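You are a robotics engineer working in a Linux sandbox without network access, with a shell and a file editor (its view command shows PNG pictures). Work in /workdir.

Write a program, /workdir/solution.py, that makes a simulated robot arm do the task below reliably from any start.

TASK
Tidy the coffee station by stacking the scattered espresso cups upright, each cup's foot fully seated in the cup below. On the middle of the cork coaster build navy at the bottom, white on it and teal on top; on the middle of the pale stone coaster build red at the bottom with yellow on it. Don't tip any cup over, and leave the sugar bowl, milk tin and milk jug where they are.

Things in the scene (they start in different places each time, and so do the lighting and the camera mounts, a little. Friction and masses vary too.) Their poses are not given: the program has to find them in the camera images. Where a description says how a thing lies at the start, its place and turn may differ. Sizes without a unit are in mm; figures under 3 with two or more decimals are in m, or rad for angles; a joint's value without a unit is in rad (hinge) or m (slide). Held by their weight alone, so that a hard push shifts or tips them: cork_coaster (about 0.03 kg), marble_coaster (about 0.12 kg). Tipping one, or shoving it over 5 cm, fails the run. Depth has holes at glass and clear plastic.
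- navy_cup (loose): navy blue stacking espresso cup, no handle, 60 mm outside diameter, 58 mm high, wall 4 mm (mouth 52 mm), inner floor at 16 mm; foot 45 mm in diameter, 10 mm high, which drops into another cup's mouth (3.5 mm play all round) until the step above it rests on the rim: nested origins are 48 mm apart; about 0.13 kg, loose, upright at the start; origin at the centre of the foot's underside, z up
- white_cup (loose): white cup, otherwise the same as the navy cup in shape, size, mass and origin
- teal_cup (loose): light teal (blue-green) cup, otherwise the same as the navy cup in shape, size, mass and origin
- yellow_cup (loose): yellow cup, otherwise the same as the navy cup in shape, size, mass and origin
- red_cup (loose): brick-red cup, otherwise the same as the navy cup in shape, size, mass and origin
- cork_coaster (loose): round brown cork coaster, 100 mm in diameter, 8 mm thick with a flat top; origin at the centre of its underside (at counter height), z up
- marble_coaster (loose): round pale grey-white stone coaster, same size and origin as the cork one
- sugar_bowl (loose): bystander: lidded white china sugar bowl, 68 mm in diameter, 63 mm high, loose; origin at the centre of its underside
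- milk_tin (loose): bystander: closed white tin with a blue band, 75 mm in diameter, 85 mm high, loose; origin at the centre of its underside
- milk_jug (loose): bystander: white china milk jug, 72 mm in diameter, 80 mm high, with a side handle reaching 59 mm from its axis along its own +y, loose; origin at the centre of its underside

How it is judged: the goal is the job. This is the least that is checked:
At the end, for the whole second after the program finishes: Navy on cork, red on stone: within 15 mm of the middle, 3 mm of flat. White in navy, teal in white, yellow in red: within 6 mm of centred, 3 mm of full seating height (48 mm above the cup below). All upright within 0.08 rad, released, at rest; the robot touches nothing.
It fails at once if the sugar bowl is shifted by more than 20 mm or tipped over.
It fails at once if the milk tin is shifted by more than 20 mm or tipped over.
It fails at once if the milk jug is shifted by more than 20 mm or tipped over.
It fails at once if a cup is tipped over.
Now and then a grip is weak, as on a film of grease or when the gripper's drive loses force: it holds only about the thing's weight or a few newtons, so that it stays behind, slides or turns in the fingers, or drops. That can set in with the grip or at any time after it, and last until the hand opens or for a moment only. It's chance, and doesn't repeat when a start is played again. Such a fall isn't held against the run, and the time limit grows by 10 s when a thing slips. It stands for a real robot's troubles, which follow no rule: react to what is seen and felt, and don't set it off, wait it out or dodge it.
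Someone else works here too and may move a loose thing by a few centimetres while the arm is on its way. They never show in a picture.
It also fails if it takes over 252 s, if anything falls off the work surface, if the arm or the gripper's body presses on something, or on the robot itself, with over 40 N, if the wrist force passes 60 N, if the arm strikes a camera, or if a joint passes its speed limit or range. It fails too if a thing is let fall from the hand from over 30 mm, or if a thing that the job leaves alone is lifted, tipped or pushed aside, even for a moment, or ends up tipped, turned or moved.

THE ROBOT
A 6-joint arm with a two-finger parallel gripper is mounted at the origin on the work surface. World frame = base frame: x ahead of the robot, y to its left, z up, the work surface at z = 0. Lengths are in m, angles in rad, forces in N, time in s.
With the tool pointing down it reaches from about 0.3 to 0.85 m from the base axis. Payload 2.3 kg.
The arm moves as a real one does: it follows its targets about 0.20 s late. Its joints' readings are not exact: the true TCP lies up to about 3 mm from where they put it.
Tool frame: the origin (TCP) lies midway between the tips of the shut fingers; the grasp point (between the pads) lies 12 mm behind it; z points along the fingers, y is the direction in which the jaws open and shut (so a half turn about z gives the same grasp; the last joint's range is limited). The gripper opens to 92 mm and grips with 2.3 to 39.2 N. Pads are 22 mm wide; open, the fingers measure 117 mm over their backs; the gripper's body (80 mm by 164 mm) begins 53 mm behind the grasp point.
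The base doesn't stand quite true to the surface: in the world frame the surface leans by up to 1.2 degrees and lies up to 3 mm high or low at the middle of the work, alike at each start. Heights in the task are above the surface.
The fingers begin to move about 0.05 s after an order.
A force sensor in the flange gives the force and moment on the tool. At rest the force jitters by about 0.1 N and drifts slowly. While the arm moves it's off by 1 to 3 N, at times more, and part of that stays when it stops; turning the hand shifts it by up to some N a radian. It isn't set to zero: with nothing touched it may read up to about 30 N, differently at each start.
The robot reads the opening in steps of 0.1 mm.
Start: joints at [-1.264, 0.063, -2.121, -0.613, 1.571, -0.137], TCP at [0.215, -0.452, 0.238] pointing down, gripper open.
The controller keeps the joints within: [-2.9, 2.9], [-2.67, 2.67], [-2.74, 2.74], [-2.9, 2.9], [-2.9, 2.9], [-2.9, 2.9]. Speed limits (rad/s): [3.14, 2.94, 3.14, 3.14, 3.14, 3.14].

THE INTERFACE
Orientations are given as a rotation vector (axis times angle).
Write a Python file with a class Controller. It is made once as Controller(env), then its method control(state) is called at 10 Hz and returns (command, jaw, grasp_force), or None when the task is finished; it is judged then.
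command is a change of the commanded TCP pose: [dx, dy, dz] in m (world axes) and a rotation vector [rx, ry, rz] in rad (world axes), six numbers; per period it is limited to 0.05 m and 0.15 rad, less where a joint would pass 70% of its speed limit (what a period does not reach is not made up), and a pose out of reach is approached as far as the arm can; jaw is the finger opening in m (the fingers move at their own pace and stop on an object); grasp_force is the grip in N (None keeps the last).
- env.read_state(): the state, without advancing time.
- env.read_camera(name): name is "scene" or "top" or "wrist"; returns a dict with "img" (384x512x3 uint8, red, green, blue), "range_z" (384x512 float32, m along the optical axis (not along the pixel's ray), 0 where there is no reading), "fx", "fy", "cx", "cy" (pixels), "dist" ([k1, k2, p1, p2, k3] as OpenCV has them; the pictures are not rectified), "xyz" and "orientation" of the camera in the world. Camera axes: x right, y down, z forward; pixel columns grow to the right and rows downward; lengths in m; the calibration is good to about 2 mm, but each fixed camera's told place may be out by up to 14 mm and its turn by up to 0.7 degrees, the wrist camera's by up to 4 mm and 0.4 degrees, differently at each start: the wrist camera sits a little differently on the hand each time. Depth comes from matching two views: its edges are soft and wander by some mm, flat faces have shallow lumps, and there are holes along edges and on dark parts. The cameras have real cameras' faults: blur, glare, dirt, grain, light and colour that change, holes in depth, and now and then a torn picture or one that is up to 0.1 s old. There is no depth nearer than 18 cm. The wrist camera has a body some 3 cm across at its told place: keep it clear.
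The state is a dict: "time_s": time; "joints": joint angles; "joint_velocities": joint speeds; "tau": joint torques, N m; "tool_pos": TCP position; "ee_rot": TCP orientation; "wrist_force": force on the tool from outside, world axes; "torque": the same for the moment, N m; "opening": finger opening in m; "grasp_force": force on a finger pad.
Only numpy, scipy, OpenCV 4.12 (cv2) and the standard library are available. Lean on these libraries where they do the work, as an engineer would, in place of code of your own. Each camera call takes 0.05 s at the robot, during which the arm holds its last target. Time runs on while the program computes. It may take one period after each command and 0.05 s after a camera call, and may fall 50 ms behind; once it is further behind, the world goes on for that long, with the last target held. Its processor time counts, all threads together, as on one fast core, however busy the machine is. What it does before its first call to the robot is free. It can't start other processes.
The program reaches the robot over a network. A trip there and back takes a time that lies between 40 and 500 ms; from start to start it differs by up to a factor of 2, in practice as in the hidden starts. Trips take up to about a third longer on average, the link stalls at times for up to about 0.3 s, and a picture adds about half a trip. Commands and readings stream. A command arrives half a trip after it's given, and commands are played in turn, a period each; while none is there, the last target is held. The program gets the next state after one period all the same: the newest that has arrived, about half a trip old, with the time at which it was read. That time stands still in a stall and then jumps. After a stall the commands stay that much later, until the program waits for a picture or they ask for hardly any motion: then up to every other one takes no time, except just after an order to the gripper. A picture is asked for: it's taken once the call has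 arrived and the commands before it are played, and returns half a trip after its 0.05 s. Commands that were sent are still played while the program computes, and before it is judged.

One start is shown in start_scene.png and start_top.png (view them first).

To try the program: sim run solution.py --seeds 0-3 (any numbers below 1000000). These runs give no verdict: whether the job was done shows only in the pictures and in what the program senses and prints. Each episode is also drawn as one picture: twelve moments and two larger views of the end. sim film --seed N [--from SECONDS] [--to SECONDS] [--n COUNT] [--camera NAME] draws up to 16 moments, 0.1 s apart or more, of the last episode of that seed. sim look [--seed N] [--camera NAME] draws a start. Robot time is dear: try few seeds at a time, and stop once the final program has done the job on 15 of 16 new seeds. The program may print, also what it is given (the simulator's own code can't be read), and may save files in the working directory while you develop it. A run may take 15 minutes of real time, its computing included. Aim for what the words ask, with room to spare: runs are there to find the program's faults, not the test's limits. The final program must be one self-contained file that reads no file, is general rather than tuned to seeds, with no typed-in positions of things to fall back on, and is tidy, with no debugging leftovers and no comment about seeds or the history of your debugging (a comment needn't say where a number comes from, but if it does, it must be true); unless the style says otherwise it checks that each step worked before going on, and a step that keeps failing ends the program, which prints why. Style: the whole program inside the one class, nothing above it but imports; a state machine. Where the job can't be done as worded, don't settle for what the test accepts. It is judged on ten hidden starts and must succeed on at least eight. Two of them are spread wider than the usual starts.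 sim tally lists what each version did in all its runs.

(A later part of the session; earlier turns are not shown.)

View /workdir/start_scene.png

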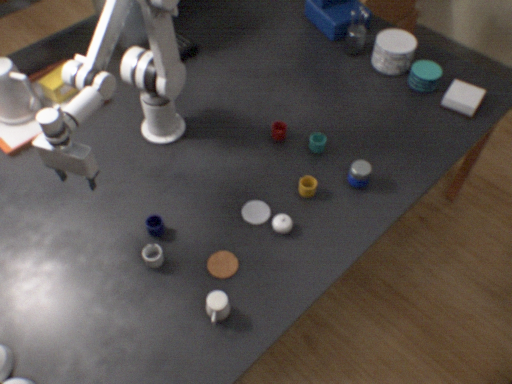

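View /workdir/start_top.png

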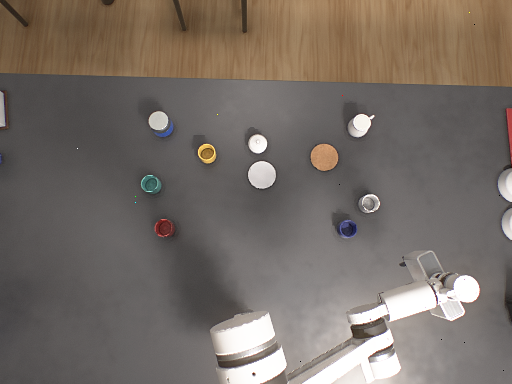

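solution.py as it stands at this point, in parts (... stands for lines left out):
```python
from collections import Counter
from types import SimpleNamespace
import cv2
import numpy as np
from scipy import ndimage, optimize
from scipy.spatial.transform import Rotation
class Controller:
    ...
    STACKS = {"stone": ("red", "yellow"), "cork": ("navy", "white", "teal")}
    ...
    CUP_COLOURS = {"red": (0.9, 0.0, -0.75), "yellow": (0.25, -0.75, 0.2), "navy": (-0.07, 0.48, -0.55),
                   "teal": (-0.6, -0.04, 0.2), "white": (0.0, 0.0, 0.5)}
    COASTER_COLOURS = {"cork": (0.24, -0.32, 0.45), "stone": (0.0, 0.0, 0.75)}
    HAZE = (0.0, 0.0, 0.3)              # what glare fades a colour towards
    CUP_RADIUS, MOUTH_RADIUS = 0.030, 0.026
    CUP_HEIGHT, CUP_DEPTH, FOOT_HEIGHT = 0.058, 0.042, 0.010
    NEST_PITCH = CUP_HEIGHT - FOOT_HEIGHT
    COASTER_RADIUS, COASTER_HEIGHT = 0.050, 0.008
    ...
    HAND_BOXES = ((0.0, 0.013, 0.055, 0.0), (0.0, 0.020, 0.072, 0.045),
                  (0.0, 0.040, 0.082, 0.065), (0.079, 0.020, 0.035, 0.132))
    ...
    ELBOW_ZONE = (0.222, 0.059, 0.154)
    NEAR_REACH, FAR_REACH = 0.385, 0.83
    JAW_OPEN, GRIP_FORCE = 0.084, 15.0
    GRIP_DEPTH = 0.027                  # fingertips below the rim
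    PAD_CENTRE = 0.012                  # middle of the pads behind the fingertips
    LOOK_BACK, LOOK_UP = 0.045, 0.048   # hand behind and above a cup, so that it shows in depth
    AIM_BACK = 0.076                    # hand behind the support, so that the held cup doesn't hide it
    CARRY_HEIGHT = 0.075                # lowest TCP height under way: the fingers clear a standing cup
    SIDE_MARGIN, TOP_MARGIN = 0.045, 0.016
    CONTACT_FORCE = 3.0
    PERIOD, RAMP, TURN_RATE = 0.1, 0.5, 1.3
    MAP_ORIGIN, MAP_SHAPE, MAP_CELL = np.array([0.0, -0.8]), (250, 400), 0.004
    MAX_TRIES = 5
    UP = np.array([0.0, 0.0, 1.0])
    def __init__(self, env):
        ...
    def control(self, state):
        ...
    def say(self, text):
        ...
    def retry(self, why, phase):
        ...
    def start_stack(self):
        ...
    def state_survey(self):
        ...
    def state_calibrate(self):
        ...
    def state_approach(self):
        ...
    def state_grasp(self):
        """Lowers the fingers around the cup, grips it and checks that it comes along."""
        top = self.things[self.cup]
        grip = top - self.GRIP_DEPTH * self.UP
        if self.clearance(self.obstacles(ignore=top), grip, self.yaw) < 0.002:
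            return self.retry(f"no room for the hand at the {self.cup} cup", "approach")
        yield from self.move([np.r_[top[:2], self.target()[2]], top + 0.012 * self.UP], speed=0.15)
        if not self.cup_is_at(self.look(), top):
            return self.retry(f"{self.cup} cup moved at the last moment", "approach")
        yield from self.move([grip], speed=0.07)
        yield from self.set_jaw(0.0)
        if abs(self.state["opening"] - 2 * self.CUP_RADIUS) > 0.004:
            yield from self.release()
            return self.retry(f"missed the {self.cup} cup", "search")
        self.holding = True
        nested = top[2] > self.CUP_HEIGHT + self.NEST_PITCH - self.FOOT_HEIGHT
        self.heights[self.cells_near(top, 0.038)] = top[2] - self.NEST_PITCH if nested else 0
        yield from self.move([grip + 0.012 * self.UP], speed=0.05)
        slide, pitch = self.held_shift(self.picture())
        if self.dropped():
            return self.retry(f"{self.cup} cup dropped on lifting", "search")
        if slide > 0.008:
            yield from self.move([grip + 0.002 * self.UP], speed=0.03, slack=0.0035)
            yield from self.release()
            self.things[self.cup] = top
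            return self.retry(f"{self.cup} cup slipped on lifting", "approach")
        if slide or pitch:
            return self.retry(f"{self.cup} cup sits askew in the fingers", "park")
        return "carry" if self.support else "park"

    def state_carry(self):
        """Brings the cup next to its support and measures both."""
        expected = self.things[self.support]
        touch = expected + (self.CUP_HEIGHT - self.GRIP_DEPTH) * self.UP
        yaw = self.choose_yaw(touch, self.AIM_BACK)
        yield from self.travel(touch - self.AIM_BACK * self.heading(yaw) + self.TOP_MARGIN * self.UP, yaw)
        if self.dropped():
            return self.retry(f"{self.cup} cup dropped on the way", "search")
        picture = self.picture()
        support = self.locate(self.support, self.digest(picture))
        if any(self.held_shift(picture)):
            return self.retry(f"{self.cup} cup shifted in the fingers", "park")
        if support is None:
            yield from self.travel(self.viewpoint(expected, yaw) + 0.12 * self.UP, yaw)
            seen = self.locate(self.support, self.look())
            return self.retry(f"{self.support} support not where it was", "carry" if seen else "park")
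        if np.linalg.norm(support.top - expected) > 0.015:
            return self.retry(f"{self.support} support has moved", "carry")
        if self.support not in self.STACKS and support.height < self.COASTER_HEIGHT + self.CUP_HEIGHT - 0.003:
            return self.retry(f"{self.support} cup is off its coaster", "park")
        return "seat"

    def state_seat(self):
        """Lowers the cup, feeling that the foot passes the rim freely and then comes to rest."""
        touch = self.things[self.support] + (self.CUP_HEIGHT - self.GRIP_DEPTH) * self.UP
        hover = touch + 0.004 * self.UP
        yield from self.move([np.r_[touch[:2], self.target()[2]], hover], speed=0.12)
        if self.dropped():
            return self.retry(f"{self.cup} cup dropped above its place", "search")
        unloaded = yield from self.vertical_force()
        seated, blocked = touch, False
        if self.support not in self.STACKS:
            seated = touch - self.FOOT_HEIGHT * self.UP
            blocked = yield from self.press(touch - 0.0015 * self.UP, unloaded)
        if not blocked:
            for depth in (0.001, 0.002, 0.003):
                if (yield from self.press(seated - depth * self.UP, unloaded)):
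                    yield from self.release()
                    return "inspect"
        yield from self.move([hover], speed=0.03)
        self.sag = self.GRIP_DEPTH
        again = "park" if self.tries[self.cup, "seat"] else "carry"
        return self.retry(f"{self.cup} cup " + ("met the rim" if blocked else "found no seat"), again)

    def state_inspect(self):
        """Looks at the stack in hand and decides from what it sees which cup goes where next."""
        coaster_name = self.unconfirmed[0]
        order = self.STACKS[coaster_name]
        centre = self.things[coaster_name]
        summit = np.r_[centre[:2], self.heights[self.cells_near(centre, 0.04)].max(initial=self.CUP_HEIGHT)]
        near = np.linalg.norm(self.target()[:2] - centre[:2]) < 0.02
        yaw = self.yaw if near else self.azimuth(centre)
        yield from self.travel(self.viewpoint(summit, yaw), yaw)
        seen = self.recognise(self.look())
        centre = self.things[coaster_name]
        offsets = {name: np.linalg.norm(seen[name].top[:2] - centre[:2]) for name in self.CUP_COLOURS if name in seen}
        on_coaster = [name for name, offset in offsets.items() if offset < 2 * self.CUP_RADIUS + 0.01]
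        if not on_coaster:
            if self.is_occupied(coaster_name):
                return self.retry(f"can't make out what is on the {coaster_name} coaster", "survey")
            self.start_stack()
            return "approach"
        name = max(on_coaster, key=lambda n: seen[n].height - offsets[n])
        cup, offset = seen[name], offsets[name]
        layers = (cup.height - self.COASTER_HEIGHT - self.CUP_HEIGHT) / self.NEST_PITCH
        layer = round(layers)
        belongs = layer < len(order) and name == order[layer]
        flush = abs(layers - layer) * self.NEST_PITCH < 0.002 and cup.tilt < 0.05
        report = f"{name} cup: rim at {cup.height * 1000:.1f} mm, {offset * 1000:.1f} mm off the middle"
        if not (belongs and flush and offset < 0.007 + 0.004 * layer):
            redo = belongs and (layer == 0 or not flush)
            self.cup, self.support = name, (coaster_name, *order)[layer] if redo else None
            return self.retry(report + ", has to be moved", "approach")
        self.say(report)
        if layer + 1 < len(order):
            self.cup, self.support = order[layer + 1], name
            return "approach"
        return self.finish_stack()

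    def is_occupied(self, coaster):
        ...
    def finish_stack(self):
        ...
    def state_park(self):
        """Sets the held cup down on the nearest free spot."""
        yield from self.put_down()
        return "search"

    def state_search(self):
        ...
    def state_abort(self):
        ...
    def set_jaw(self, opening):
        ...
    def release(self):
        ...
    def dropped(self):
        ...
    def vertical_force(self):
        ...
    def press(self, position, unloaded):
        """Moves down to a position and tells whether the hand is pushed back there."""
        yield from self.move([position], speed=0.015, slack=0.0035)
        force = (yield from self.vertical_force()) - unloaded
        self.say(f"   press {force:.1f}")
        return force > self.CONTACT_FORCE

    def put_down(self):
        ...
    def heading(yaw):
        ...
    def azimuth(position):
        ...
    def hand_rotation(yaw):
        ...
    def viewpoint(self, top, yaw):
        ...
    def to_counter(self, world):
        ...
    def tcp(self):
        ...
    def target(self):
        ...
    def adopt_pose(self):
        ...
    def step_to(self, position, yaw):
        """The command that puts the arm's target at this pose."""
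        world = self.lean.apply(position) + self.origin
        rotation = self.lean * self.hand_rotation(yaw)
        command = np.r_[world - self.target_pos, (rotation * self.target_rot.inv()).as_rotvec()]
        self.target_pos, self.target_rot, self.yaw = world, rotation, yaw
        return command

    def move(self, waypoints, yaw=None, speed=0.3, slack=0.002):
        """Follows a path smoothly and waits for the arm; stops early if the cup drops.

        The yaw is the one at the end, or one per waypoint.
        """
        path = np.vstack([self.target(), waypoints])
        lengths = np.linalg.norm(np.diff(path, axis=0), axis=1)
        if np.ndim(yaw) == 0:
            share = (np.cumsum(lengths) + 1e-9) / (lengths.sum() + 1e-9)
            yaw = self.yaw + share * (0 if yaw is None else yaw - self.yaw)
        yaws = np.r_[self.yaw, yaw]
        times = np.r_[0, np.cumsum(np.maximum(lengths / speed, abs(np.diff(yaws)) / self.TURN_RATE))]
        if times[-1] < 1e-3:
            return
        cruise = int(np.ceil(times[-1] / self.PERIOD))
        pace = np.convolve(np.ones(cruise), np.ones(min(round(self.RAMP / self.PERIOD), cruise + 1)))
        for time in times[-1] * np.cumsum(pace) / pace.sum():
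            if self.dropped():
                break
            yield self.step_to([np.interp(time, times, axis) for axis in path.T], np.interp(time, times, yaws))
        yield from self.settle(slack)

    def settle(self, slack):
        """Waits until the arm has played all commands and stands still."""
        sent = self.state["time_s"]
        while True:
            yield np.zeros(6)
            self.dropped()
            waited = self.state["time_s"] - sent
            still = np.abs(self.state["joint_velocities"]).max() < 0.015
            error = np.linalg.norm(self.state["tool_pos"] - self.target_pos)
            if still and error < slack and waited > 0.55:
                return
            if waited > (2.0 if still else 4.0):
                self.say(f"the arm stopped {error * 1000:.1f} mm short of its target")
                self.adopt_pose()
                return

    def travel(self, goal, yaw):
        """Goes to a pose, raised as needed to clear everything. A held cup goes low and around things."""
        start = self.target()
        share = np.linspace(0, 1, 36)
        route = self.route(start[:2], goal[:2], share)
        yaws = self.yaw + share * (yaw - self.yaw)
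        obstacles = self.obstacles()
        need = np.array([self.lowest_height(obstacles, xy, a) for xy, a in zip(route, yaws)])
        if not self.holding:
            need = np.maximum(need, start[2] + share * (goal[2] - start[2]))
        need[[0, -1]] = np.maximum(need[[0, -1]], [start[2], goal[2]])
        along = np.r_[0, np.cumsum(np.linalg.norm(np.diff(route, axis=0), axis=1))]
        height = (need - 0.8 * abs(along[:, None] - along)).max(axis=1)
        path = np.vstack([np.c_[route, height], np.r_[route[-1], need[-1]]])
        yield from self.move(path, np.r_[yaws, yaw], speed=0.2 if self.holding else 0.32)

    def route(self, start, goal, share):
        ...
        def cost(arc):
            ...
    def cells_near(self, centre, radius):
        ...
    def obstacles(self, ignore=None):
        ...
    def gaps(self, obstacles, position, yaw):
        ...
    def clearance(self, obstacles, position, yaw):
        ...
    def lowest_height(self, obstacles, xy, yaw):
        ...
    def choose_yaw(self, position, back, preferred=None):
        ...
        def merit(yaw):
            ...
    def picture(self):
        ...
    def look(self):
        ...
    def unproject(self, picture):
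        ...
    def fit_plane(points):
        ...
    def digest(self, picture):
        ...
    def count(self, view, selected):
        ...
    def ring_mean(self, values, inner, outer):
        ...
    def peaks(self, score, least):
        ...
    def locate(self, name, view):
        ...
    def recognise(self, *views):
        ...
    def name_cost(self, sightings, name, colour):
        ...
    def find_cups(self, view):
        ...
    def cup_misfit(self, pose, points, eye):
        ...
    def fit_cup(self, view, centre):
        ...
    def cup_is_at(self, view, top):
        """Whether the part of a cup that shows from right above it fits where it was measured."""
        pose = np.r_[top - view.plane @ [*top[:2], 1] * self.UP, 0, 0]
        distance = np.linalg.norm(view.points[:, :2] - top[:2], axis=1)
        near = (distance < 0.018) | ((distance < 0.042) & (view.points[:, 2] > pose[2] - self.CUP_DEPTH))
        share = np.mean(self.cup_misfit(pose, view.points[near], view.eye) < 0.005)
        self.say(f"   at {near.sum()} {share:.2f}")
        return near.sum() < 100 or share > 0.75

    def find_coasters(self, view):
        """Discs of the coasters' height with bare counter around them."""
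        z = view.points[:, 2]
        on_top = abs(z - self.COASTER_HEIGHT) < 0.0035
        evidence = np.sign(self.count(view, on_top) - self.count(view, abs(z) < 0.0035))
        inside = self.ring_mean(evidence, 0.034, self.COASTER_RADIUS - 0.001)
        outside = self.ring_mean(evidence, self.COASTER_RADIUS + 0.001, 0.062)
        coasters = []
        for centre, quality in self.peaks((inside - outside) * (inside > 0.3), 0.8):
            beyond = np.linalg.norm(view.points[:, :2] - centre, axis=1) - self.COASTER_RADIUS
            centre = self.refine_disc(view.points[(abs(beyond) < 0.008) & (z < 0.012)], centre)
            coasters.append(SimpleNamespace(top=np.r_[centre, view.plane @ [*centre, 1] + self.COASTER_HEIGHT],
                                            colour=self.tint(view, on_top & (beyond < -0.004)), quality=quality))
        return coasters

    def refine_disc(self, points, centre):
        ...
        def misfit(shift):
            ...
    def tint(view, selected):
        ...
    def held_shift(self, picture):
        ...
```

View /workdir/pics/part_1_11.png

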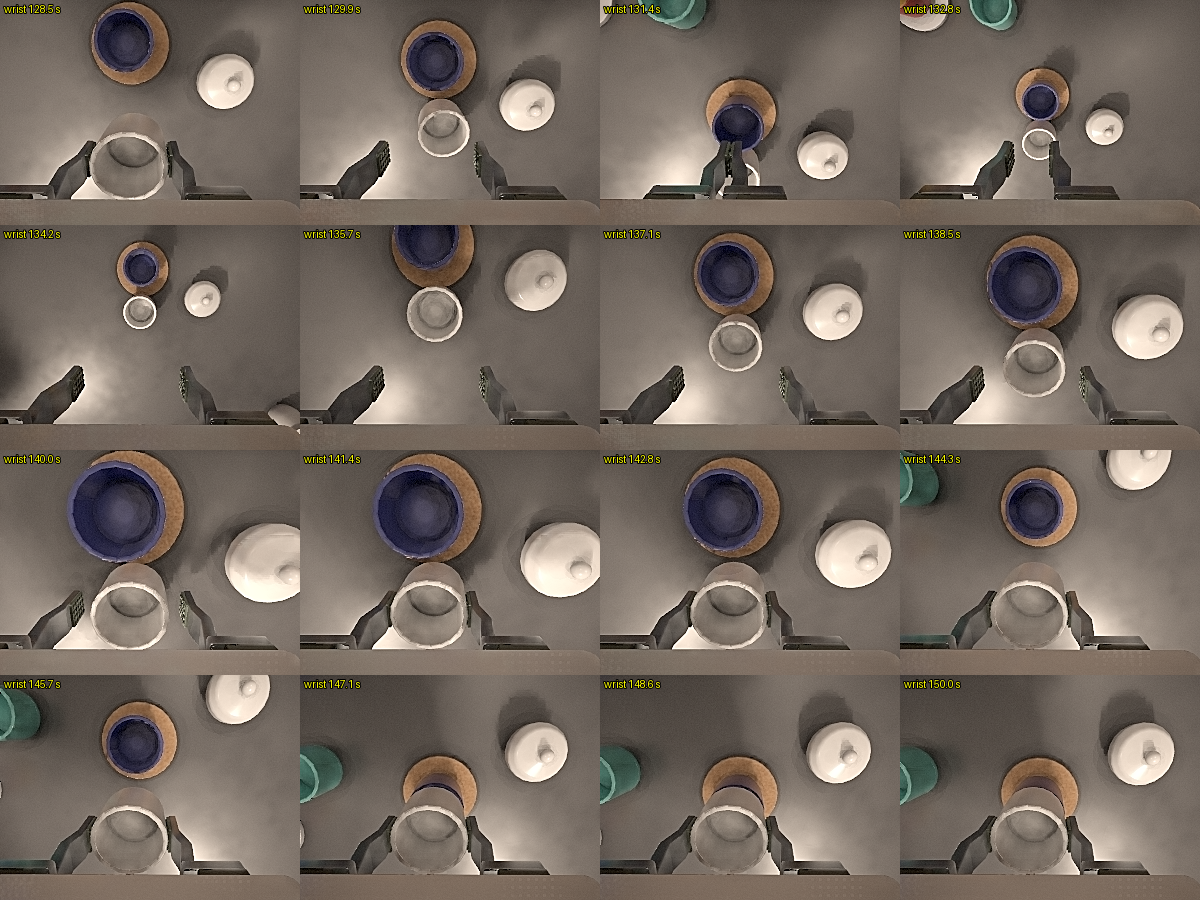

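```bash
cd /workdir; python3 - <<'E'
import re
s=open('solution.py').read()
def rep(a,b,n=1):
    global s
    assert s.count(a)==n,(a,s.count(a))
    s=s.replace(a,b)
def between(a,b,new):
    global s
    i=s.index(a);j=s.index(b,i);s=s[:i]+new+s[j:]
s=re.sub(r' *self\.say\(f"   .*\n','',s)
rep("slack=0.0035","contact=True",2)
rep("slack=0.002","contact=False")
rep("self.settle(slack)","self.settle(contact)")
between("    def settle(","    def travel",'''    def settle(self, contact):
        """Waits until the arm has played all commands and stands still. In contact it may stay off its target."""
        sent = self.state["time_s"]
        while True:
            yield np.zeros(6)
            self.dropped()
            waited = self.state["time_s"] - sent
            still = np.abs(self.state["joint_velocities"]).max() < 0.015
            error = np.linalg.norm(self.state["tool_pos"] - self.target_pos)
            if still and waited > 0.55 and error < 0.002:
                return
            if waited > (1.6 if still else 4.0):
                if not contact:
                    self.say(f"the arm stopped {error * 1000:.1f} mm short of its target")
                    self.adopt_pose()
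                return

''')
rep('''        force = (yield from self.vertical_force()) - unloaded
        return force > self.CONTACT_FORCE
''','''        return (yield from self.vertical_force()) > unloaded + self.CONTACT_FORCE
''')
between("        if support is None:\n","    def state_seat",'''        if support is None:
            yield from self.travel(self.viewpoint(expected, yaw) + 0.12 * self.UP, yaw)
            seen = self.locate(self.support, self.look())
            return self.retry(f"{self.support} support not where it was", "carry" if seen else "park")
        if np.linalg.norm(support.top[:2] - self.things[self.unconfirmed[0]][:2]) > 0.015:
            return self.retry(f"{self.support} cup is off the middle of its coaster", "park")
        if np.linalg.norm(support.top - expected) > 0.015:
            return self.retry(f"{self.support} support has moved", "carry")
        return "seat"

''')
rep('''        """Sets the held cup down on the nearest free spot."""
        yield from self.put_down()
''','''        """Sets the held cup down on the nearest free spot; the stack is then looked at afresh."""
        yield from self.put_down()
        self.support = None
''')
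rep("0.007 + 0.004 * layer","0.007 + 0.003 * layer")
rep('''        share = np.mean(self.cup_misfit(pose, view.points[near], view.eye) < 0.005)
        return near.sum() < 100 or share > 0.75
''','''        return near.sum() < 100 or np.mean(self.cup_misfit(pose, view.points[near], view.eye) < 0.005) > 0.75
''')
rep('''            centre = self.refine_disc(view.points[(abs(beyond) < 0.008) & (z < 0.012)], centre)
''','''            edge, face = (abs(beyond) < 0.008) & (z < 0.012), on_top & (beyond < -0.004)
            if min(edge.sum(), face.sum()) < 50:
                continue
            centre = self.refine_disc(view.points[edge], centre)
''')
rep("self.tint(view, on_top & (beyond < -0.004))","self.tint(view, face)")
open('solution.py','w').write(s)
E
cat solution.py; awk 'length>120' solution.py
```

```text
from collections import Counter
from types import SimpleNamespace

import cv2
import numpy as np
from scipy import ndimage, optimize
from scipy.spatial.transform import Rotation


class Controller:
    """Stacks the espresso cups on the two coasters, guided by the wrist camera.

    A state machine. Each state_* method is a generator that yields one motion command
    per period and returns the name of the next state:

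        survey -> calibrate -> approach -> grasp -> carry -> seat -> inspect -> approach ... -> end

    A cup that shifts in the fingers is put down (park) and one that is lost is looked
    for (search); both are then picked up again. A step that keeps failing ends the run.

    Positions are in the counter frame, whose z is the counter's normal. The position
    of a cup or coaster is the centre of its top.
    """

    # Cups from the bottom up. The taller stack is built last, so it is never in the way.
    STACKS = {"stone": ("red", "yellow"), "cork": ("navy", "white", "teal")}
    # Colours relative to the counter's grey, as logarithms: red / green, blue / green, green.
    CUP_COLOURS = {"red": (0.9, 0.0, -0.75), "yellow": (0.25, -0.75, 0.2), "navy": (-0.07, 0.48, -0.55),
                   "teal": (-0.6, -0.04, 0.2), "white": (0.0, 0.0, 0.5)}
    COASTER_COLOURS = {"cork": (0.24, -0.32, 0.45), "stone": (0.0, 0.0, 0.75)}
    HAZE = (0.0, 0.0, 0.3)              # what glare fades a colour towards

    CUP_RADIUS, MOUTH_RADIUS = 0.030, 0.026
    CUP_HEIGHT, CUP_DEPTH, FOOT_HEIGHT = 0.058, 0.042, 0.010
    NEST_PITCH = CUP_HEIGHT - FOOT_HEIGHT
    COASTER_RADIUS, COASTER_HEIGHT = 0.050, 0.008

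    # Fingers, their slides, body and camera as boxes in the hand's frame:
    # centre in x, half size in x, half size in y, height of the underside above the TCP.
    HAND_BOXES = ((0.0, 0.013, 0.055, 0.0), (0.0, 0.020, 0.072, 0.045),
                  (0.0, 0.040, 0.082, 0.065), (0.079, 0.020, 0.035, 0.132))
    # The elbow's limit keeps the TCP out of this circle (distance from the base axis, height, radius).
    ELBOW_ZONE = (0.222, 0.059, 0.154)
    NEAR_REACH, FAR_REACH = 0.385, 0.83

    JAW_OPEN, GRIP_FORCE = 0.084, 15.0
    GRIP_DEPTH = 0.027                  # fingertips below the rim
    PAD_CENTRE = 0.012                  # middle of the pads behind the fingertips
    LOOK_BACK, LOOK_UP = 0.045, 0.048   # hand behind and above a cup, so that it shows in depth
    AIM_BACK = 0.076                    # hand behind the support, so that the held cup doesn't hide it
    CARRY_HEIGHT = 0.075                # lowest TCP height under way: the fingers clear a standing cup
    SIDE_MARGIN, TOP_MARGIN = 0.045, 0.016
    CONTACT_FORCE = 3.0

    PERIOD, RAMP, TURN_RATE = 0.1, 0.5, 1.3
    MAP_ORIGIN, MAP_SHAPE, MAP_CELL = np.array([0.0, -0.8]), (250, 400), 0.004
    MAX_TRIES = 5
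    UP = np.array([0.0, 0.0, 1.0])

    def __init__(self, env):
        self.env = env
        self.state = None
        self.phase, self.steps = "survey", None
        self.tries = Counter()
        self.target_pos = self.target_rot = self.yaw = None
        self.jaw = self.JAW_OPEN
        self.lean, self.origin = Rotation.identity(), np.zeros(3)
        self.camera_shift = None
        self.rays = None
        self.grid = self.MAP_ORIGIN + (np.dstack(np.indices(self.MAP_SHAPE)) + 0.5) * self.MAP_CELL
        self.heights = np.zeros(self.MAP_SHAPE)
        self.things = {}
        self.unconfirmed = list(self.STACKS)
        self.cup = self.support = None
        self.holding = False
        self.sag = 0.0                  # how far the held cup may hang below where it was gripped
        self.start_stack()

    def control(self, state):
        self.state = state
        if self.target_pos is None:
            self.adopt_pose()
        while self.phase != "end":
            if self.steps is None:
                self.steps = getattr(self, "state_" + self.phase)()
            try:
                return next(self.steps), self.jaw, self.GRIP_FORCE
            except StopIteration as finished:
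                self.phase, self.steps = finished.value, None
        return None

    def say(self, text):
        print(f"{self.state['time_s']:6.1f} s  {text}")

    def retry(self, why, phase):
        """Counts a failure of the current step and names the state that deals with it."""
        self.say(why)
        self.tries[self.cup, self.phase] += 1
        if self.tries[self.cup, self.phase] < self.MAX_TRIES:
            return phase
        self.say(f"giving up: '{self.phase}' keeps failing for the {self.cup} cup ({why})")
        return "abort"

    def start_stack(self):
        self.support = self.unconfirmed[0]
        self.cup = self.STACKS[self.support][0]

    # ------------------------------------------------------------------ states

    def state_survey(self):
        """Sweeps the camera over the work area to find the counter's plane and everything on it."""
        yield from self.move([np.r_[self.target()[:2], max(self.target()[2], 0.23)]])
        repeats = self.tries[self.cup, "survey"]
        sweep = np.linspace(-0.9, 0.9, 6 + repeats) * (1 + 0.08 * repeats)
        pictures = []
        for azimuth in sweep if self.target()[1] < 0 else -sweep:
            yield from self.move([0.56 * self.heading(azimuth) + 0.42 * self.UP], azimuth + np.pi / 2, speed=0.4)
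            pictures.append(self.picture())
        slope_x, slope_y, level = np.median([self.fit_plane(self.unproject(p)[0]) for p in pictures], axis=0)
        self.lean = Rotation.align_vectors([[-slope_x, -slope_y, 1]], [self.UP])[0]
        self.origin = level * self.UP
        seen = self.recognise(*map(self.digest, pictures))
        if self.camera_shift is not None:
            if self.cup not in seen:
                return self.retry(f"the {self.cup} cup is not standing anywhere in sight", "survey")
            return "inspect"
        missing = {*self.CUP_COLOURS, *self.COASTER_COLOURS} - set(seen)
        if missing:
            self.things.clear()
            return self.retry(f"not found: {', '.join(sorted(missing))}", "survey")
        return "calibrate"

    def state_calibrate(self):
        """Looks at one cup before and after a half turn of the hand, which shows how far off the camera sits."""
        top = self.things[self.cup]
        seen = []
        for turn in (np.pi / 2, -np.pi / 2):
            yield from self.travel(top + 0.12 * self.UP, self.azimuth(top) + turn)
            seen.append(self.locate(self.cup, self.look()))
            if seen[-1] is None:
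                return self.retry(f"{self.cup} cup not seen for calibration", "survey")
        shift = self.hand_rotation(self.yaw).inv().apply(seen[0].top - seen[1].top) * [0.5, 0.5, 0]
        if np.linalg.norm(shift) > 0.008 or np.linalg.norm(seen[0].top - top) > 0.02:
            return self.retry(f"{self.cup} cup moved during calibration", "calibrate")
        self.camera_shift = shift
        return "approach"

    def state_approach(self):
        """Measures the cup from close by."""
        expected = self.things[self.cup]
        yaw = self.choose_yaw(expected - self.GRIP_DEPTH * self.UP, self.LOOK_BACK)
        yield from self.travel(self.viewpoint(expected, yaw), yaw)
        cup = self.locate(self.cup, self.look())
        if cup is None:
            return self.retry(f"{self.cup} cup not where it was", "search")
        if np.linalg.norm(cup.top - expected) > 0.015:
            return self.retry(f"{self.cup} cup has moved", "approach")
        return "grasp"

    def state_grasp(self):
        """Lowers the fingers around the cup, grips it and checks that it comes along."""
        top = self.things[self.cup]
        grip = top - self.GRIP_DEPTH * self.UP
        if self.clearance(self.obstacles(ignore=top), grip, self.yaw) < 0.002:
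            return self.retry(f"no room for the hand at the {self.cup} cup", "approach")
        yield from self.move([np.r_[top[:2], self.target()[2]], top + 0.012 * self.UP], speed=0.15)
        if not self.cup_is_at(self.look(), top):
            return self.retry(f"{self.cup} cup moved at the last moment", "approach")
        yield from self.move([grip], speed=0.07)
        yield from self.set_jaw(0.0)
        if abs(self.state["opening"] - 2 * self.CUP_RADIUS) > 0.004:
            yield from self.release()
            return self.retry(f"missed the {self.cup} cup", "search")
        self.holding = True
        nested = top[2] > self.CUP_HEIGHT + self.NEST_PITCH - self.FOOT_HEIGHT
        self.heights[self.cells_near(top, 0.038)] = top[2] - self.NEST_PITCH if nested else 0
        yield from self.move([grip + 0.012 * self.UP], speed=0.05)
        slide, pitch = self.held_shift(self.picture())
        if self.dropped():
            return self.retry(f"{self.cup} cup dropped on lifting", "search")
        if slide > 0.008:
            yield from self.move([grip + 0.002 * self.UP], speed=0.03, contact=True)
            yield from self.release()
            self.things[self.cup] = top
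            return self.retry(f"{self.cup} cup slipped on lifting", "approach")
        if slide or pitch:
            return self.retry(f"{self.cup} cup sits askew in the fingers", "park")
        return "carry" if self.support else "park"

    def state_carry(self):
        """Brings the cup next to its support and measures both."""
        expected = self.things[self.support]
        touch = expected + (self.CUP_HEIGHT - self.GRIP_DEPTH) * self.UP
        yaw = self.choose_yaw(touch, self.AIM_BACK)
        yield from self.travel(touch - self.AIM_BACK * self.heading(yaw) + self.TOP_MARGIN * self.UP, yaw)
        if self.dropped():
            return self.retry(f"{self.cup} cup dropped on the way", "search")
        picture = self.picture()
        support = self.locate(self.support, self.digest(picture))
        if any(self.held_shift(picture)):
            return self.retry(f"{self.cup} cup shifted in the fingers", "park")
        if support is None:
            yield from self.travel(self.viewpoint(expected, yaw) + 0.12 * self.UP, yaw)
            seen = self.locate(self.support, self.look())
            return self.retry(f"{self.support} support not where it was", "carry" if seen else "park")
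        if np.linalg.norm(support.top[:2] - self.things[self.unconfirmed[0]][:2]) > 0.015:
            return self.retry(f"{self.support} cup is off the middle of its coaster", "park")
        if np.linalg.norm(support.top - expected) > 0.015:
            return self.retry(f"{self.support} support has moved", "carry")
        return "seat"

    def state_seat(self):
        """Lowers the cup, feeling that the foot passes the rim freely and then comes to rest."""
        touch = self.things[self.support] + (self.CUP_HEIGHT - self.GRIP_DEPTH) * self.UP
        hover = touch + 0.004 * self.UP
        yield from self.move([np.r_[touch[:2], self.target()[2]], hover], speed=0.12)
        if self.dropped():
            return self.retry(f"{self.cup} cup dropped above its place", "search")
        unloaded = yield from self.vertical_force()
        seated, blocked = touch, False
        if self.support not in self.STACKS:
            seated = touch - self.FOOT_HEIGHT * self.UP
            blocked = yield from self.press(touch - 0.0015 * self.UP, unloaded)
        if not blocked:
            for depth in (0.001, 0.002, 0.003):
                if (yield from self.press(seated - depth * self.UP, unloaded)):
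                    yield from self.release()
                    return "inspect"
        yield from self.move([hover], speed=0.03)
        self.sag = self.GRIP_DEPTH
        again = "park" if self.tries[self.cup, "seat"] else "carry"
        return self.retry(f"{self.cup} cup " + ("met the rim" if blocked else "found no seat"), again)

    def state_inspect(self):
        """Looks at the stack in hand and decides from what it sees which cup goes where next."""
        coaster_name = self.unconfirmed[0]
        order = self.STACKS[coaster_name]
        centre = self.things[coaster_name]
        summit = np.r_[centre[:2], self.heights[self.cells_near(centre, 0.04)].max(initial=self.CUP_HEIGHT)]
        near = np.linalg.norm(self.target()[:2] - centre[:2]) < 0.02
        yaw = self.yaw if near else self.azimuth(centre)
        yield from self.travel(self.viewpoint(summit, yaw), yaw)
        seen = self.recognise(self.look())
        centre = self.things[coaster_name]
        offsets = {name: np.linalg.norm(seen[name].top[:2] - centre[:2]) for name in self.CUP_COLOURS if name in seen}
        on_coaster = [name for name, offset in offsets.items() if offset < 2 * self.CUP_RADIUS + 0.01]
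        if not on_coaster:
            if self.is_occupied(coaster_name):
                return self.retry(f"can't make out what is on the {coaster_name} coaster", "survey")
            self.start_stack()
            return "approach"
        name = max(on_coaster, key=lambda n: seen[n].height - offsets[n])
        cup, offset = seen[name], offsets[name]
        layers = (cup.height - self.COASTER_HEIGHT - self.CUP_HEIGHT) / self.NEST_PITCH
        layer = round(layers)
        belongs = layer < len(order) and name == order[layer]
        flush = abs(layers - layer) * self.NEST_PITCH < 0.002 and cup.tilt < 0.05
        report = f"{name} cup: rim at {cup.height * 1000:.1f} mm, {offset * 1000:.1f} mm off the middle"
        if not (belongs and flush and offset < 0.007 + 0.003 * layer):
            redo = belongs and (layer == 0 or not flush)
            self.cup, self.support = name, (coaster_name, *order)[layer] if redo else None
            return self.retry(report + ", has to be moved", "approach")
        self.say(report)
        if layer + 1 < len(order):
            self.cup, self.support = order[layer + 1], name
            return "approach"
        return self.finish_stack()

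    def is_occupied(self, coaster):
        return self.heights[self.cells_near(self.things[coaster], self.CUP_RADIUS + 0.005)].max() > 0.03

    def finish_stack(self):
        """Moves on to the next stack; the first gets a second look once the other is built."""
        done = self.unconfirmed.pop(0)
        if not self.unconfirmed:
            self.say("both stacks are built")
            return "end"
        if self.is_occupied(self.unconfirmed[0]):
            return "inspect"
        self.unconfirmed.append(done)
        self.start_stack()
        return "approach"

    def state_park(self):
        """Sets the held cup down on the nearest free spot; the stack is then looked at afresh."""
        yield from self.put_down()
        self.support = None
        return "search"

    def state_search(self):
        """Looks from higher up for a cup that is no longer in the hand, or not where it was."""
        self.holding = False
        spot = np.r_[self.things[self.cup][:2], 0.2]
        yield from self.move([np.r_[self.target()[:2], max(self.target()[2], spot[2])]])
        self.jaw = self.JAW_OPEN
        yield from self.travel(self.viewpoint(spot, self.yaw), self.yaw)
< truncated lines 297-505 >
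...very obstacle, height above the TCP."""
        along, sideways = self.heading(yaw)[:2], self.heading(yaw + np.pi / 2)[:2]
        x, y = np.array([along, sideways]) @ (obstacles[:, :2] - position[:2]).T
        for centre, half_x, half_y, underside in self.HAND_BOXES:
            yield np.hypot(np.maximum(abs(x - centre) - half_x, 0), np.maximum(abs(y) - half_y, 0)), underside
        if self.holding:
            yield np.maximum(np.hypot(x, y) - self.CUP_RADIUS, 0), self.GRIP_DEPTH - self.CUP_HEIGHT - self.sag

    def clearance(self, obstacles, position, yaw):
        return min(np.hypot(gap, np.maximum(position[2] + underside - obstacles[:, 2], 0)).min(initial=1)
                   for gap, underside in self.gaps(obstacles, position, yaw))

    def lowest_height(self, obstacles, xy, yaw):
        """The lowest TCP height at a place that is within reach and clears all that is near."""
        distance, level, radius = self.ELBOW_ZONE
        elbow = level + np.sqrt(max(radius ** 2 - (np.hypot(*xy) - distance) ** 2, 0))
        things = max((obstacles[gap < self.SIDE_MARGIN, 2] - underside).max(initial=0)
                     for gap, underside in self.gaps(obstacles, xy, yaw))
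        return max(things + self.TOP_MARGIN, elbow, self.CARRY_HEIGHT)

    def choose_yaw(self, position, back, preferred=None):
        """The hand's yaw with most room at a position and at the viewpoint behind it."""
        obstacles = self.obstacles(ignore=position)
        around = self.azimuth(position)

        def merit(yaw):
            behind = position - back * self.heading(yaw)
            reach = np.hypot(*behind[:2])
            return (4 * min(self.clearance(obstacles, position, yaw), 0.035)
                    + min(self.clearance(obstacles, behind, yaw), 0.035)
                    - 0.4 * max(self.NEAR_REACH - reach, 0) - 2 * max(reach - self.FAR_REACH + 0.02, 0)
                    - 0.004 * abs(yaw - (around if preferred is None else preferred)))

        return max(around + np.linspace(-1.9, 1.9, 39), key=merit)

    # ------------------------------------------------------------------ vision

    def picture(self):
        picture = dict(self.env.read_camera("wrist"))
        if self.camera_shift is not None:
            picture["xyz"] = picture["xyz"] + Rotation.from_rotvec(self.state["ee_rot"]).apply(self.camera_shift)
        picture["K"] = np.array([[picture["fx"], 0, picture["cx"]], [0, picture["fy"], picture["cy"]], [0, 0, 1]])
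        return picture

    def look(self):
        return self.digest(self.picture())

    def unproject(self, picture):
        """World positions and colours of the pixels that have depth."""
        depth = picture["range_z"]
        if self.rays is None:
            pixels = np.dstack(np.indices(depth.shape)[::-1]).astype(float).reshape(-1, 1, 2)
            flat = cv2.undistortPoints(pixels, picture["K"], picture["dist"]).reshape(*depth.shape, 2)
            self.rays = np.dstack([flat, np.ones(depth.shape)])
        valid = depth > 0
        points = self.rays[valid] * depth[valid, None]
        return Rotation.from_rotvec(picture["orientation"]).apply(points) + picture["xyz"], picture["img"][valid]

    @staticmethod
    def fit_plane(points):
        """The counter as z = a x + b y + c."""
        points = points[abs(points[:, 2]) < 0.03][::8]
        if len(points) < 100:
            return np.zeros(3)
        design = np.c_[points[:, :2], np.ones(len(points))]
        plane = np.array([0, 0, np.median(points[:, 2])])
        for band in (0.005, 0.004, 0.003, 0.003):
            near = abs(points[:, 2] - design @ plane) < band
            plane = np.linalg.lstsq(design[near], points[near, 2], rcond=None)[0]
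        return plane

    def digest(self, picture):
        """Turns a picture into points with their heights above the counter, and enters them in the map."""
        points, colours = self.unproject(picture)
        points = self.to_counter(points)
        plane = self.fit_plane(points)
        points[:, 2] -= points[:, :2] @ plane[:2] + plane[2]
        cells = np.floor((points[:, :2] - self.MAP_ORIGIN) / self.MAP_CELL).astype(int)
        keep = ((cells >= 0) & (cells < self.MAP_SHAPE)).all(axis=1) & (points[:, 2] > -0.01)
        points, colours = points[keep], colours[keep].astype(float)
        view = SimpleNamespace(points=points, colours=colours, plane=plane, eye=self.to_counter(picture["xyz"]),
                               cells=np.ravel_multi_index(cells[keep].T, self.MAP_SHAPE),
                               grey=np.median(colours[abs(points[:, 2]) < 0.003][::8], axis=0))
        tops = np.zeros(self.heights.size)
        np.maximum.at(tops, view.cells, points[:, 2])
        tall = self.count(view, points[:, 2] > 0.015) >= 3
        self.heights[self.count(view, points[:, 2] < 0.015) >= 3] = 0
        self.heights[tall] = tops.reshape(self.MAP_SHAPE)[tall]
        return view

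    def count(self, view, selected):
        return np.bincount(view.cells[selected], minlength=self.heights.size).reshape(self.MAP_SHAPE)

    def ring_mean(self, values, inner, outer):
        """For every cell of the map, the mean of the values on a ring around it."""
        reach = int(outer / self.MAP_CELL) + 1
        radius = np.hypot(*np.mgrid[-reach:reach + 1, -reach:reach + 1]) * self.MAP_CELL
        ring = ((radius >= inner) & (radius <= outer)).astype(np.float32)
        return cv2.filter2D(values.astype(np.float32), -1, ring / ring.sum(), borderType=cv2.BORDER_CONSTANT)

    def peaks(self, score, least):
        best = (score > least) & (score == ndimage.maximum_filter(score, 15))
        return zip(self.grid[best], score[best])

    def locate(self, name, view):
        return self.recognise(view).get(name)

    def recognise(self, *views):
        """The cups and coasters in the views by name; their positions are remembered.

        Two things whose names would fit nearly as well the other way round are left out.
        """
        seen = {}
        for find, palette in ((self.find_cups, self.CUP_COLOURS), (self.find_coasters, self.COASTER_COLOURS)):
            groups = []
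            for thing in sorted((t for view in views for t in find(view)), key=lambda t: -t.quality):
                same = [group for group in groups if np.linalg.norm(group[0].top - thing.top) < 0.025]
                if same:
                    same[0].append(thing)
                else:
                    groups.append([thing])
            costs = np.array([[self.name_cost(group, name, colour) for name, colour in palette.items()]
                              for group in groups]).reshape(-1, len(palette))
            rows, columns = optimize.linear_sum_assignment(costs)
            for row, column in zip(rows, columns):
                swaps = costs[row, columns] + costs[rows, column] - costs[row, column] - costs[rows, columns]
                if costs[row, column] < 0.45 and (swaps[rows != row] > 0.15).all():
                    seen[list(palette)[column]] = groups[row][0]
        self.things.update({name: thing.top for name, thing in seen.items()})
        return seen

    def name_cost(self, sightings, name, colour):
        """How badly a name fits a thing, by its colour and by where that name was last seen."""
        fade = np.linspace(-0.3, 0.5, 9)[:, None]
        shades = (1 - fade) * colour + fade * self.HAZE
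        seen = np.median([thing.colour for thing in sightings], axis=0)
        cost = np.linalg.norm((shades - seen) * [1, 1, 0.35], axis=1).min()
        if name in self.things:
            cost -= 0.4 * np.exp(-(np.linalg.norm(sightings[0].top - self.things[name]) / 0.035) ** 2)
        return cost

    def find_cups(self, view):
        """Upright cups, loose or on top of a stack: hollow rings at one of the possible rim heights."""
        cups = []
        z = view.points[:, 2]
        for rim in self.CUP_HEIGHT + self.COASTER_HEIGHT / 2 + self.NEST_PITCH * np.arange(3):
            wall = self.count(view, (z > rim - 0.028) & (z < rim + 0.017)) >= 2
            score = self.ring_mean(wall, 0.025, 0.031) - self.ring_mean(wall, 0, 0.019)
            cups += [self.fit_cup(view, centre) for centre, _ in self.peaks(score, 0.3)]
        return [cup for cup in cups if cup is not None]

    def cup_misfit(self, pose, points, eye):
        """Distances of points from the visible surface of a cup at pose (rim centre, tilt about x and y)."""
        untilt = Rotation.from_rotvec([pose[3], pose[4], 0]).as_matrix()
        local, eye = (points - pose[:3]) @ untilt, (eye - pose[:3]) @ untilt
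        radius, height = np.hypot(local[:, 0], local[:, 1]), local[:, 2]
        outside = local[:, :2] @ eye[:2] > radius ** 2
        to_wall = np.hypot(radius - np.where(outside, self.CUP_RADIUS, self.MOUTH_RADIUS), np.maximum(height, 0))
        to_rim = np.hypot(height, radius - np.clip(radius, self.MOUTH_RADIUS, self.CUP_RADIUS))
        to_floor = np.hypot(height + self.CUP_DEPTH, np.maximum(radius - self.MOUTH_RADIUS, 0))
        return np.minimum(np.minimum(to_wall, to_rim), to_floor)

    def fit_cup(self, view, centre):
        """Fits the cup's shape to the points around a centre; None if they aren't a cup."""
        near = np.flatnonzero(np.linalg.norm(view.points[:, :2] - centre, axis=1) < 0.037)
        rim = np.percentile(view.points[near, 2], 97)
        near = near[view.points[near, 2] > rim - self.CUP_DEPTH - 0.004]
        near = near[::len(near) // 2500 + 1]
        points = view.points[near]
        fit = optimize.least_squares(self.cup_misfit, [*centre, rim, 0, 0], args=(points, view.eye), loss="soft_l1",
                                     f_scale=0.001, x_scale=[1, 1, 1, 30, 30], max_nfev=25)
        top, on_cup = fit.x[:3], fit.fun < 0.0025
        wall = on_cup & (points[:, 2] > top[2] - 0.025)
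        sectors = np.histogram(self.azimuth((points[wall] - top).T), 18, (-np.pi, np.pi))[0]
        coverage = np.mean(sectors >= 2)
        if on_cup.mean() < 0.8 or coverage < 0.55 or top[2] < self.CUP_HEIGHT - 0.004:
            return None
        return SimpleNamespace(top=top + view.plane @ [*top[:2], 1] * self.UP, height=top[2], tilt=np.hypot(*fit.x[3:]),
                               colour=self.tint(view, near[on_cup]), quality=coverage * on_cup.mean())

    def cup_is_at(self, view, top):
        """Whether the part of a cup that shows from right above it fits where it was measured."""
        pose = np.r_[top - view.plane @ [*top[:2], 1] * self.UP, 0, 0]
        distance = np.linalg.norm(view.points[:, :2] - top[:2], axis=1)
        near = (distance < 0.018) | ((distance < 0.042) & (view.points[:, 2] > pose[2] - self.CUP_DEPTH))
        return near.sum() < 100 or np.mean(self.cup_misfit(pose, view.points[near], view.eye) < 0.005) > 0.75

    def find_coasters(self, view):
        """Discs of the coasters' height with bare counter around them."""
        z = view.points[:, 2]
        on_top = abs(z - self.COASTER_HEIGHT) < 0.0035
        evidence = np.sign(self.count(view, on_top) - self.count(view, abs(z) < 0.0035))
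        inside = self.ring_mean(evidence, 0.034, self.COASTER_RADIUS - 0.001)
        outside = self.ring_mean(evidence, self.COASTER_RADIUS + 0.001, 0.062)
        coasters = []
        for centre, quality in self.peaks((inside - outside) * (inside > 0.3), 0.8):
            beyond = np.linalg.norm(view.points[:, :2] - centre, axis=1) - self.COASTER_RADIUS
            edge, face = (abs(beyond) < 0.008) & (z < 0.012), on_top & (beyond < -0.004)
            if min(edge.sum(), face.sum()) < 50:
                continue
            centre = self.refine_disc(view.points[edge], centre)
            coasters.append(SimpleNamespace(top=np.r_[centre, view.plane @ [*centre, 1] + self.COASTER_HEIGHT],
                                            colour=self.tint(view, face), quality=quality))
        return coasters

    def refine_disc(self, points, centre):
        """Fits the coaster's step to the points along its edge."""
        def misfit(shift):
            inside = self.COASTER_RADIUS - np.linalg.norm(points[:, :2] - centre - shift, axis=1)
            return points[:, 2] - self.COASTER_HEIGHT * (1 + np.tanh(inside / 0.0015)) / 2

        fit = optimize.least_squares(misfit, [0, 0], bounds=(-0.006, 0.006), x_scale=0.001, gtol=None, max_nfev=12)
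        return centre + fit.x

    @staticmethod
    def tint(view, selected):
        """The colour of some points, in the terms of CUP_COLOURS."""
        red, green, blue = np.log((np.median(view.colours[selected], axis=0) + 1) / (view.grey + 1))
        return np.array([red - green, blue - green, green])

    def held_shift(self, picture):
        """How far the held cup has slid down and turned in the fingers; (0, 0) unless it clearly has.

        It is too near for depth, so the rim's two circles are matched to the edges in the colour image.
        """
        sideways, slide, pitch = np.mgrid[-0.0006:0.0006:3j, -0.006:0.022:29j, -0.48:0.48:17j].reshape(3, -1, 1, 1)
        angles = np.linspace(-2.3, 2.3, 32)
        radii = np.array([[self.CUP_RADIUS], [self.MOUTH_RADIUS]])
        x, y, z = radii * np.cos(angles), radii * np.sin(angles), slide + self.PAD_CENTRE - self.GRIP_DEPTH
        rim = np.stack([x * np.cos(pitch) - z * np.sin(pitch), y + sideways,
                        x * np.sin(pitch) + z * np.cos(pitch) - self.PAD_CENTRE], axis=-1)
        to_camera = Rotation.from_rotvec(picture["orientation"]).inv()
        pixels = cv2.projectPoints(rim.reshape(-1, 3), (to_camera * Rotation.from_rotvec(self.state["ee_rot"])).as_rotvec(),
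                                   to_camera.apply(self.state["tool_pos"] - picture["xyz"]), picture["K"], picture["dist"])[0]
        u, v = pixels.reshape(-1, 2).T.reshape(2, *rim.shape[:3])
        normal = np.arctan2(-np.gradient(u, axis=2), np.gradient(v, axis=2))

        image = cv2.GaussianBlur(np.log(picture["img"].astype(np.float32) + 20), (0, 0), 1.0)
        across = 0
        for channel in cv2.split(image):
            slope_v, slope_u = (ndimage.map_coordinates(slope, [v, u], order=1) for slope in np.gradient(channel))
            across = across + (slope_u * np.cos(normal) + slope_v * np.sin(normal)) ** 2
        strength = (across ** 0.25).mean(axis=(1, 2))

        slide, pitch, best = slide.ravel(), pitch.ravel(), strength.argmax()
        slid, turned = abs(slide) > 0.0035, abs(pitch) > 0.07
        moved = strength[best] > 1.05 * strength[~slid & ~turned].max()
        self.sag = max(slide[best], 0) + self.CUP_RADIUS * abs(pitch[best]) if moved else 0.0
        return (slide[best] * slid[best], pitch[best] * turned[best]) if moved else (0.0, 0.0)
        pixels = cv2.projectPoints(rim.reshape(-1, 3), (to_camera * Rotation.from_rotvec(self.state["ee_rot"])).as_rotvec(),
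                                   to_camera.apply(self.state["tool_pos"] - picture["xyz"]), picture["K"], picture["dist"])[0]
```

```bash
cd /workdir; python3 - <<'E'
s=open('solution.py').read()
def rep(a,b,n=1):
    global s
    assert s.count(a)==n,(a,s.count(a))
    s=s.replace(a,b)
def between(a,b,new):
    global s
    i=s.index(a);j=s.index(b,i);s=s[:i]+new+s[j:]
between("    def state_calibrate","    def state_approach",'''    def state_calibrate(self):
        """Looks at one cup with the hand turned three ways, which shows how far off the camera sits."""
        top = self.things[self.cup]
        design, seen = [], []
        for turn in (np.pi / 2, -np.pi / 2, 0):
            yield from self.travel(top + 0.12 * self.UP, self.azimuth(top) + turn)
            cup = self.locate(self.cup, self.look())
            if cup is None:
                return self.retry(f"{self.cup} cup not seen for calibration", "survey")
            design.append(np.c_[np.eye(2), -self.hand_rotation(self.yaw).as_matrix()[:2, :2]])
            seen.append(cup.top[:2])
        solution, squared_error = np.linalg.lstsq(np.vstack(design), np.hstack(seen), rcond=None)[:2]
        if np.sqrt(squared_error[0]) > 0.002:
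            return self.retry(f"the views of the {self.cup} cup disagree", "calibrate")
        self.camera_shift = np.r_[solution[2:], 0]
        return "approach"

''')
rep("yield from self.move([grip + 0.002 * self.UP], speed=0.03, contact=True)","yield from self.move([grip + min(slide, 0.012) * self.UP], speed=0.03, contact=True)")
rep("Looks at the stack in hand and decides","Looks at the stack being built and decides")
rep('''        pixels = cv2.projectPoints(rim.reshape(-1, 3), (to_camera * Rotation.from_rotvec(self.state["ee_rot"])).as_rotvec(),
                                   to_camera.apply(self.state["tool_pos"] - picture["xyz"]), picture["K"], picture["dist"])[0]
''','''        rotation = (to_camera * Rotation.from_rotvec(self.state["ee_rot"])).as_rotvec()
        translation = to_camera.apply(self.state["tool_pos"] - picture["xyz"])
        pixels = cv2.projectPoints(rim.reshape(-1, 3), rotation, translation, picture["K"], picture["dist"])[0]
''')
open('solution.py','w').write(s)
E
sim run solution.py --seeds 100-107 | grep -v drawn
```

```text
seed 100: ran (129.41 s, 2.14 s of it while the program computed)
  peaks (forces smoothed over 0.04 s; joint_speed as a share of its limit): {'wrist_N': 6.81, 'joint_speed': 0.4}
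  printed:
      42.7 s  red cup: rim at 65.9 mm, 1.3 mm off the middle
      63.8 s  yellow cup: rim at 113.9 mm, 1.5 mm off the middle
      82.9 s  navy cup: rim at 65.9 mm, 1.1 mm off the middle
     104.5 s  white cup: rim at 113.9 mm, 1.4 mm off the middle
     125.1 s  teal cup: rim at 162.0 mm, 1.7 mm off the middle
     127.5 s  yellow cup: rim at 113.9 mm, 1.5 mm off the middle
     127.5 s  both stacks are built
seed 101: ran (158.28 s, 2.17 s of it while the program computed)
  peaks (forces smoothed over 0.04 s; joint_speed as a share of its limit): {'wrist_N': 10.77, 'joint_speed': 0.4}
  printed:
      48.2 s  red cup: rim at 65.8 mm, 1.9 mm off the middle
      72.5 s  yellow cup: rim at 113.5 mm, 2.5 mm off the middle
      95.4 s  navy cup: rim at 65.7 mm, 1.4 mm off the middle
     107.0 s  white cup slipped on lifting
     129.1 s  white cup: rim at 113.5 mm, 2.2 mm off the middle
     152.1 s  teal cup: rim at 161.4 mm, 2.7 mm off the middle
     156.0 s  yellow cup: rim at 113.5 mm, 2.3 mm off the middle
     156.0 s  both stacks are built
seed 102: ran (181.71 s, 2.17 s of it while the program computed)
  peaks (forces smoothed over 0.04 s; joint_speed as a share of its limit): {'wrist_N': 13.8, 'joint_speed': 0.47}; upsets: ['navy_cup was moved 26 mm at 51.6 s']
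  printed:
      36.2 s  red cup dropped on the way
      60.9 s  red cup: rim at 66.1 mm, 2.0 mm off the middle
      74.6 s  yellow cup shifted in the fingers
      89.1 s  red cup: rim at 66.1 mm, 2.3 mm off the middle
     110.0 s  yellow cup: rim at 114.1 mm, 1.7 mm off the middle
     131.9 s  navy cup: rim at 66.1 mm, 1.3 mm off the middle
     152.2 s  white cup: rim at 114.2 mm, 1.9 mm off the middle
     175.7 s  teal cup: rim at 162.4 mm, 2.6 mm off the middle
     179.6 s  yellow cup: rim at 114.2 mm, 2.0 mm off the middle
     179.6 s  both stacks are built
seed 103: ran (174.11 s, 3.48 s of it while the program computed)
  peaks (forces smoothed over 0.04 s; joint_speed as a share of its limit): {'wrist_N': 8.16, 'joint_speed': 0.41}; upsets: ['navy_cup was moved 18 mm at 49.6 s']
  printed:
      47.3 s  red cup: rim at 66.0 mm, 1.2 mm off the middle
      70.1 s  yellow cup: rim at 114.1 mm, 1.7 mm off the middle
      90.5 s  navy cup: rim at 66.0 mm, 0.7 mm off the middle
      94.0 s  white cup not where it was
      97.3 s  white cup not found nearby
     119.3 s  navy cup: rim at 66.0 mm, 0.9 mm off the middle
     145.5 s  white cup: rim at 114.1 mm, 1.5 mm off the middle
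     168.3 s  teal cup: rim at 162.2 mm, 1.8 mm off the middle
     172.0 s  yellow cup: rim at 114.1 mm, 1.9 mm off the middle
     172.0 s  both stacks are built
seed 104: ran (136.65 s, 2.43 s of it while the program computed)
  peaks (forces smoothed over 0.04 s; joint_speed as a share of its limit): {'wrist_N': 12.36, 'joint_speed': 0.53}
  printed:
      46.5 s  red cup: rim at 66.0 mm, 2.2 mm off the middle
      69.4 s  yellow cup: rim at 113.8 mm, 2.3 mm off the middle
      89.5 s  navy cup: rim at 65.9 mm, 1.3 mm off the middle
     109.0 s  white cup: rim at 113.8 mm, 1.9 mm off the middle
     131.3 s  teal cup: rim at 161.9 mm, 2.7 mm off the middle
     134.7 s  yellow cup: rim at 113.9 mm, 2.6 mm off the middle
     134.7 s  both stacks are built
seed 105: ran (151.47 s, 2.68 s of it while the program computed)
  peaks (forces smoothed over 0.04 s; joint_speed as a share of its limit): {'wrist_N': 7.29, 'joint_speed': 0.46}; upsets: ['navy_cup was moved 29 mm at 29.5 s']
  printed:
      49.9 s  red cup: rim at 65.9 mm, 1.4 mm off the middle
      75.2 s  yellow cup: rim at 113.8 mm, 1.9 mm off the middle
      98.3 s  navy cup: rim at 65.9 mm, 0.9 mm off the middle
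     123.1 s  white cup: rim at 113.8 mm, 1.0 mm off the middle
     146.6 s  teal cup: rim at 161.8 mm, 1.4 mm off the middle
     149.2 s  yellow cup: rim at 113.8 mm, 1.7 mm off the middle
     149.2 s  both stacks are built
seed 106: ran (147.92 s, 2.12 s of it while the program computed)
  peaks (forces smoothed over 0.04 s; joint_speed as a share of its limit): {'wrist_N': 6.89, 'joint_speed': 0.4}
  printed:
      50.3 s  red cup: rim at 65.9 mm, 1.1 mm off the middle
      73.3 s  yellow cup: rim at 113.9 mm, 1.7 mm off the middle
      94.0 s  navy cup: rim at 65.9 mm, 0.7 mm off the middle
     119.6 s  white cup: rim at 113.9 mm, 1.4 mm off the middle
     142.7 s  teal cup: rim at 162.0 mm, 1.7 mm off the middle
     145.6 s  yellow cup: rim at 113.9 mm, 1.6 mm off the middle
     145.6 s  both stacks are built
seed 107: ran (127.62 s, 2.25 s of it while the program computed)
  peaks (forces smoothed over 0.04 s; joint_speed as a share of its limit): {'wrist_N': 6.51, 'joint_speed': 0.49}
  printed:
      41.1 s  red cup: rim at 66.0 mm, 1.1 mm off the middle
      63.5 s  yellow cup: rim at 114.1 mm, 1.1 mm off the middle
      82.5 s  navy cup: rim at 66.0 mm, 0.5 mm off the middle
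     104.3 s  white cup: rim at 114.0 mm, 0.8 mm off the middle
     123.5 s  teal cup: rim at 162.2 mm, 1.5 mm off the middle
     125.7 s  yellow cup: rim at 114.0 mm, 1.1 mm off the middle
     125.7 s  both stacks are built
8 run
```

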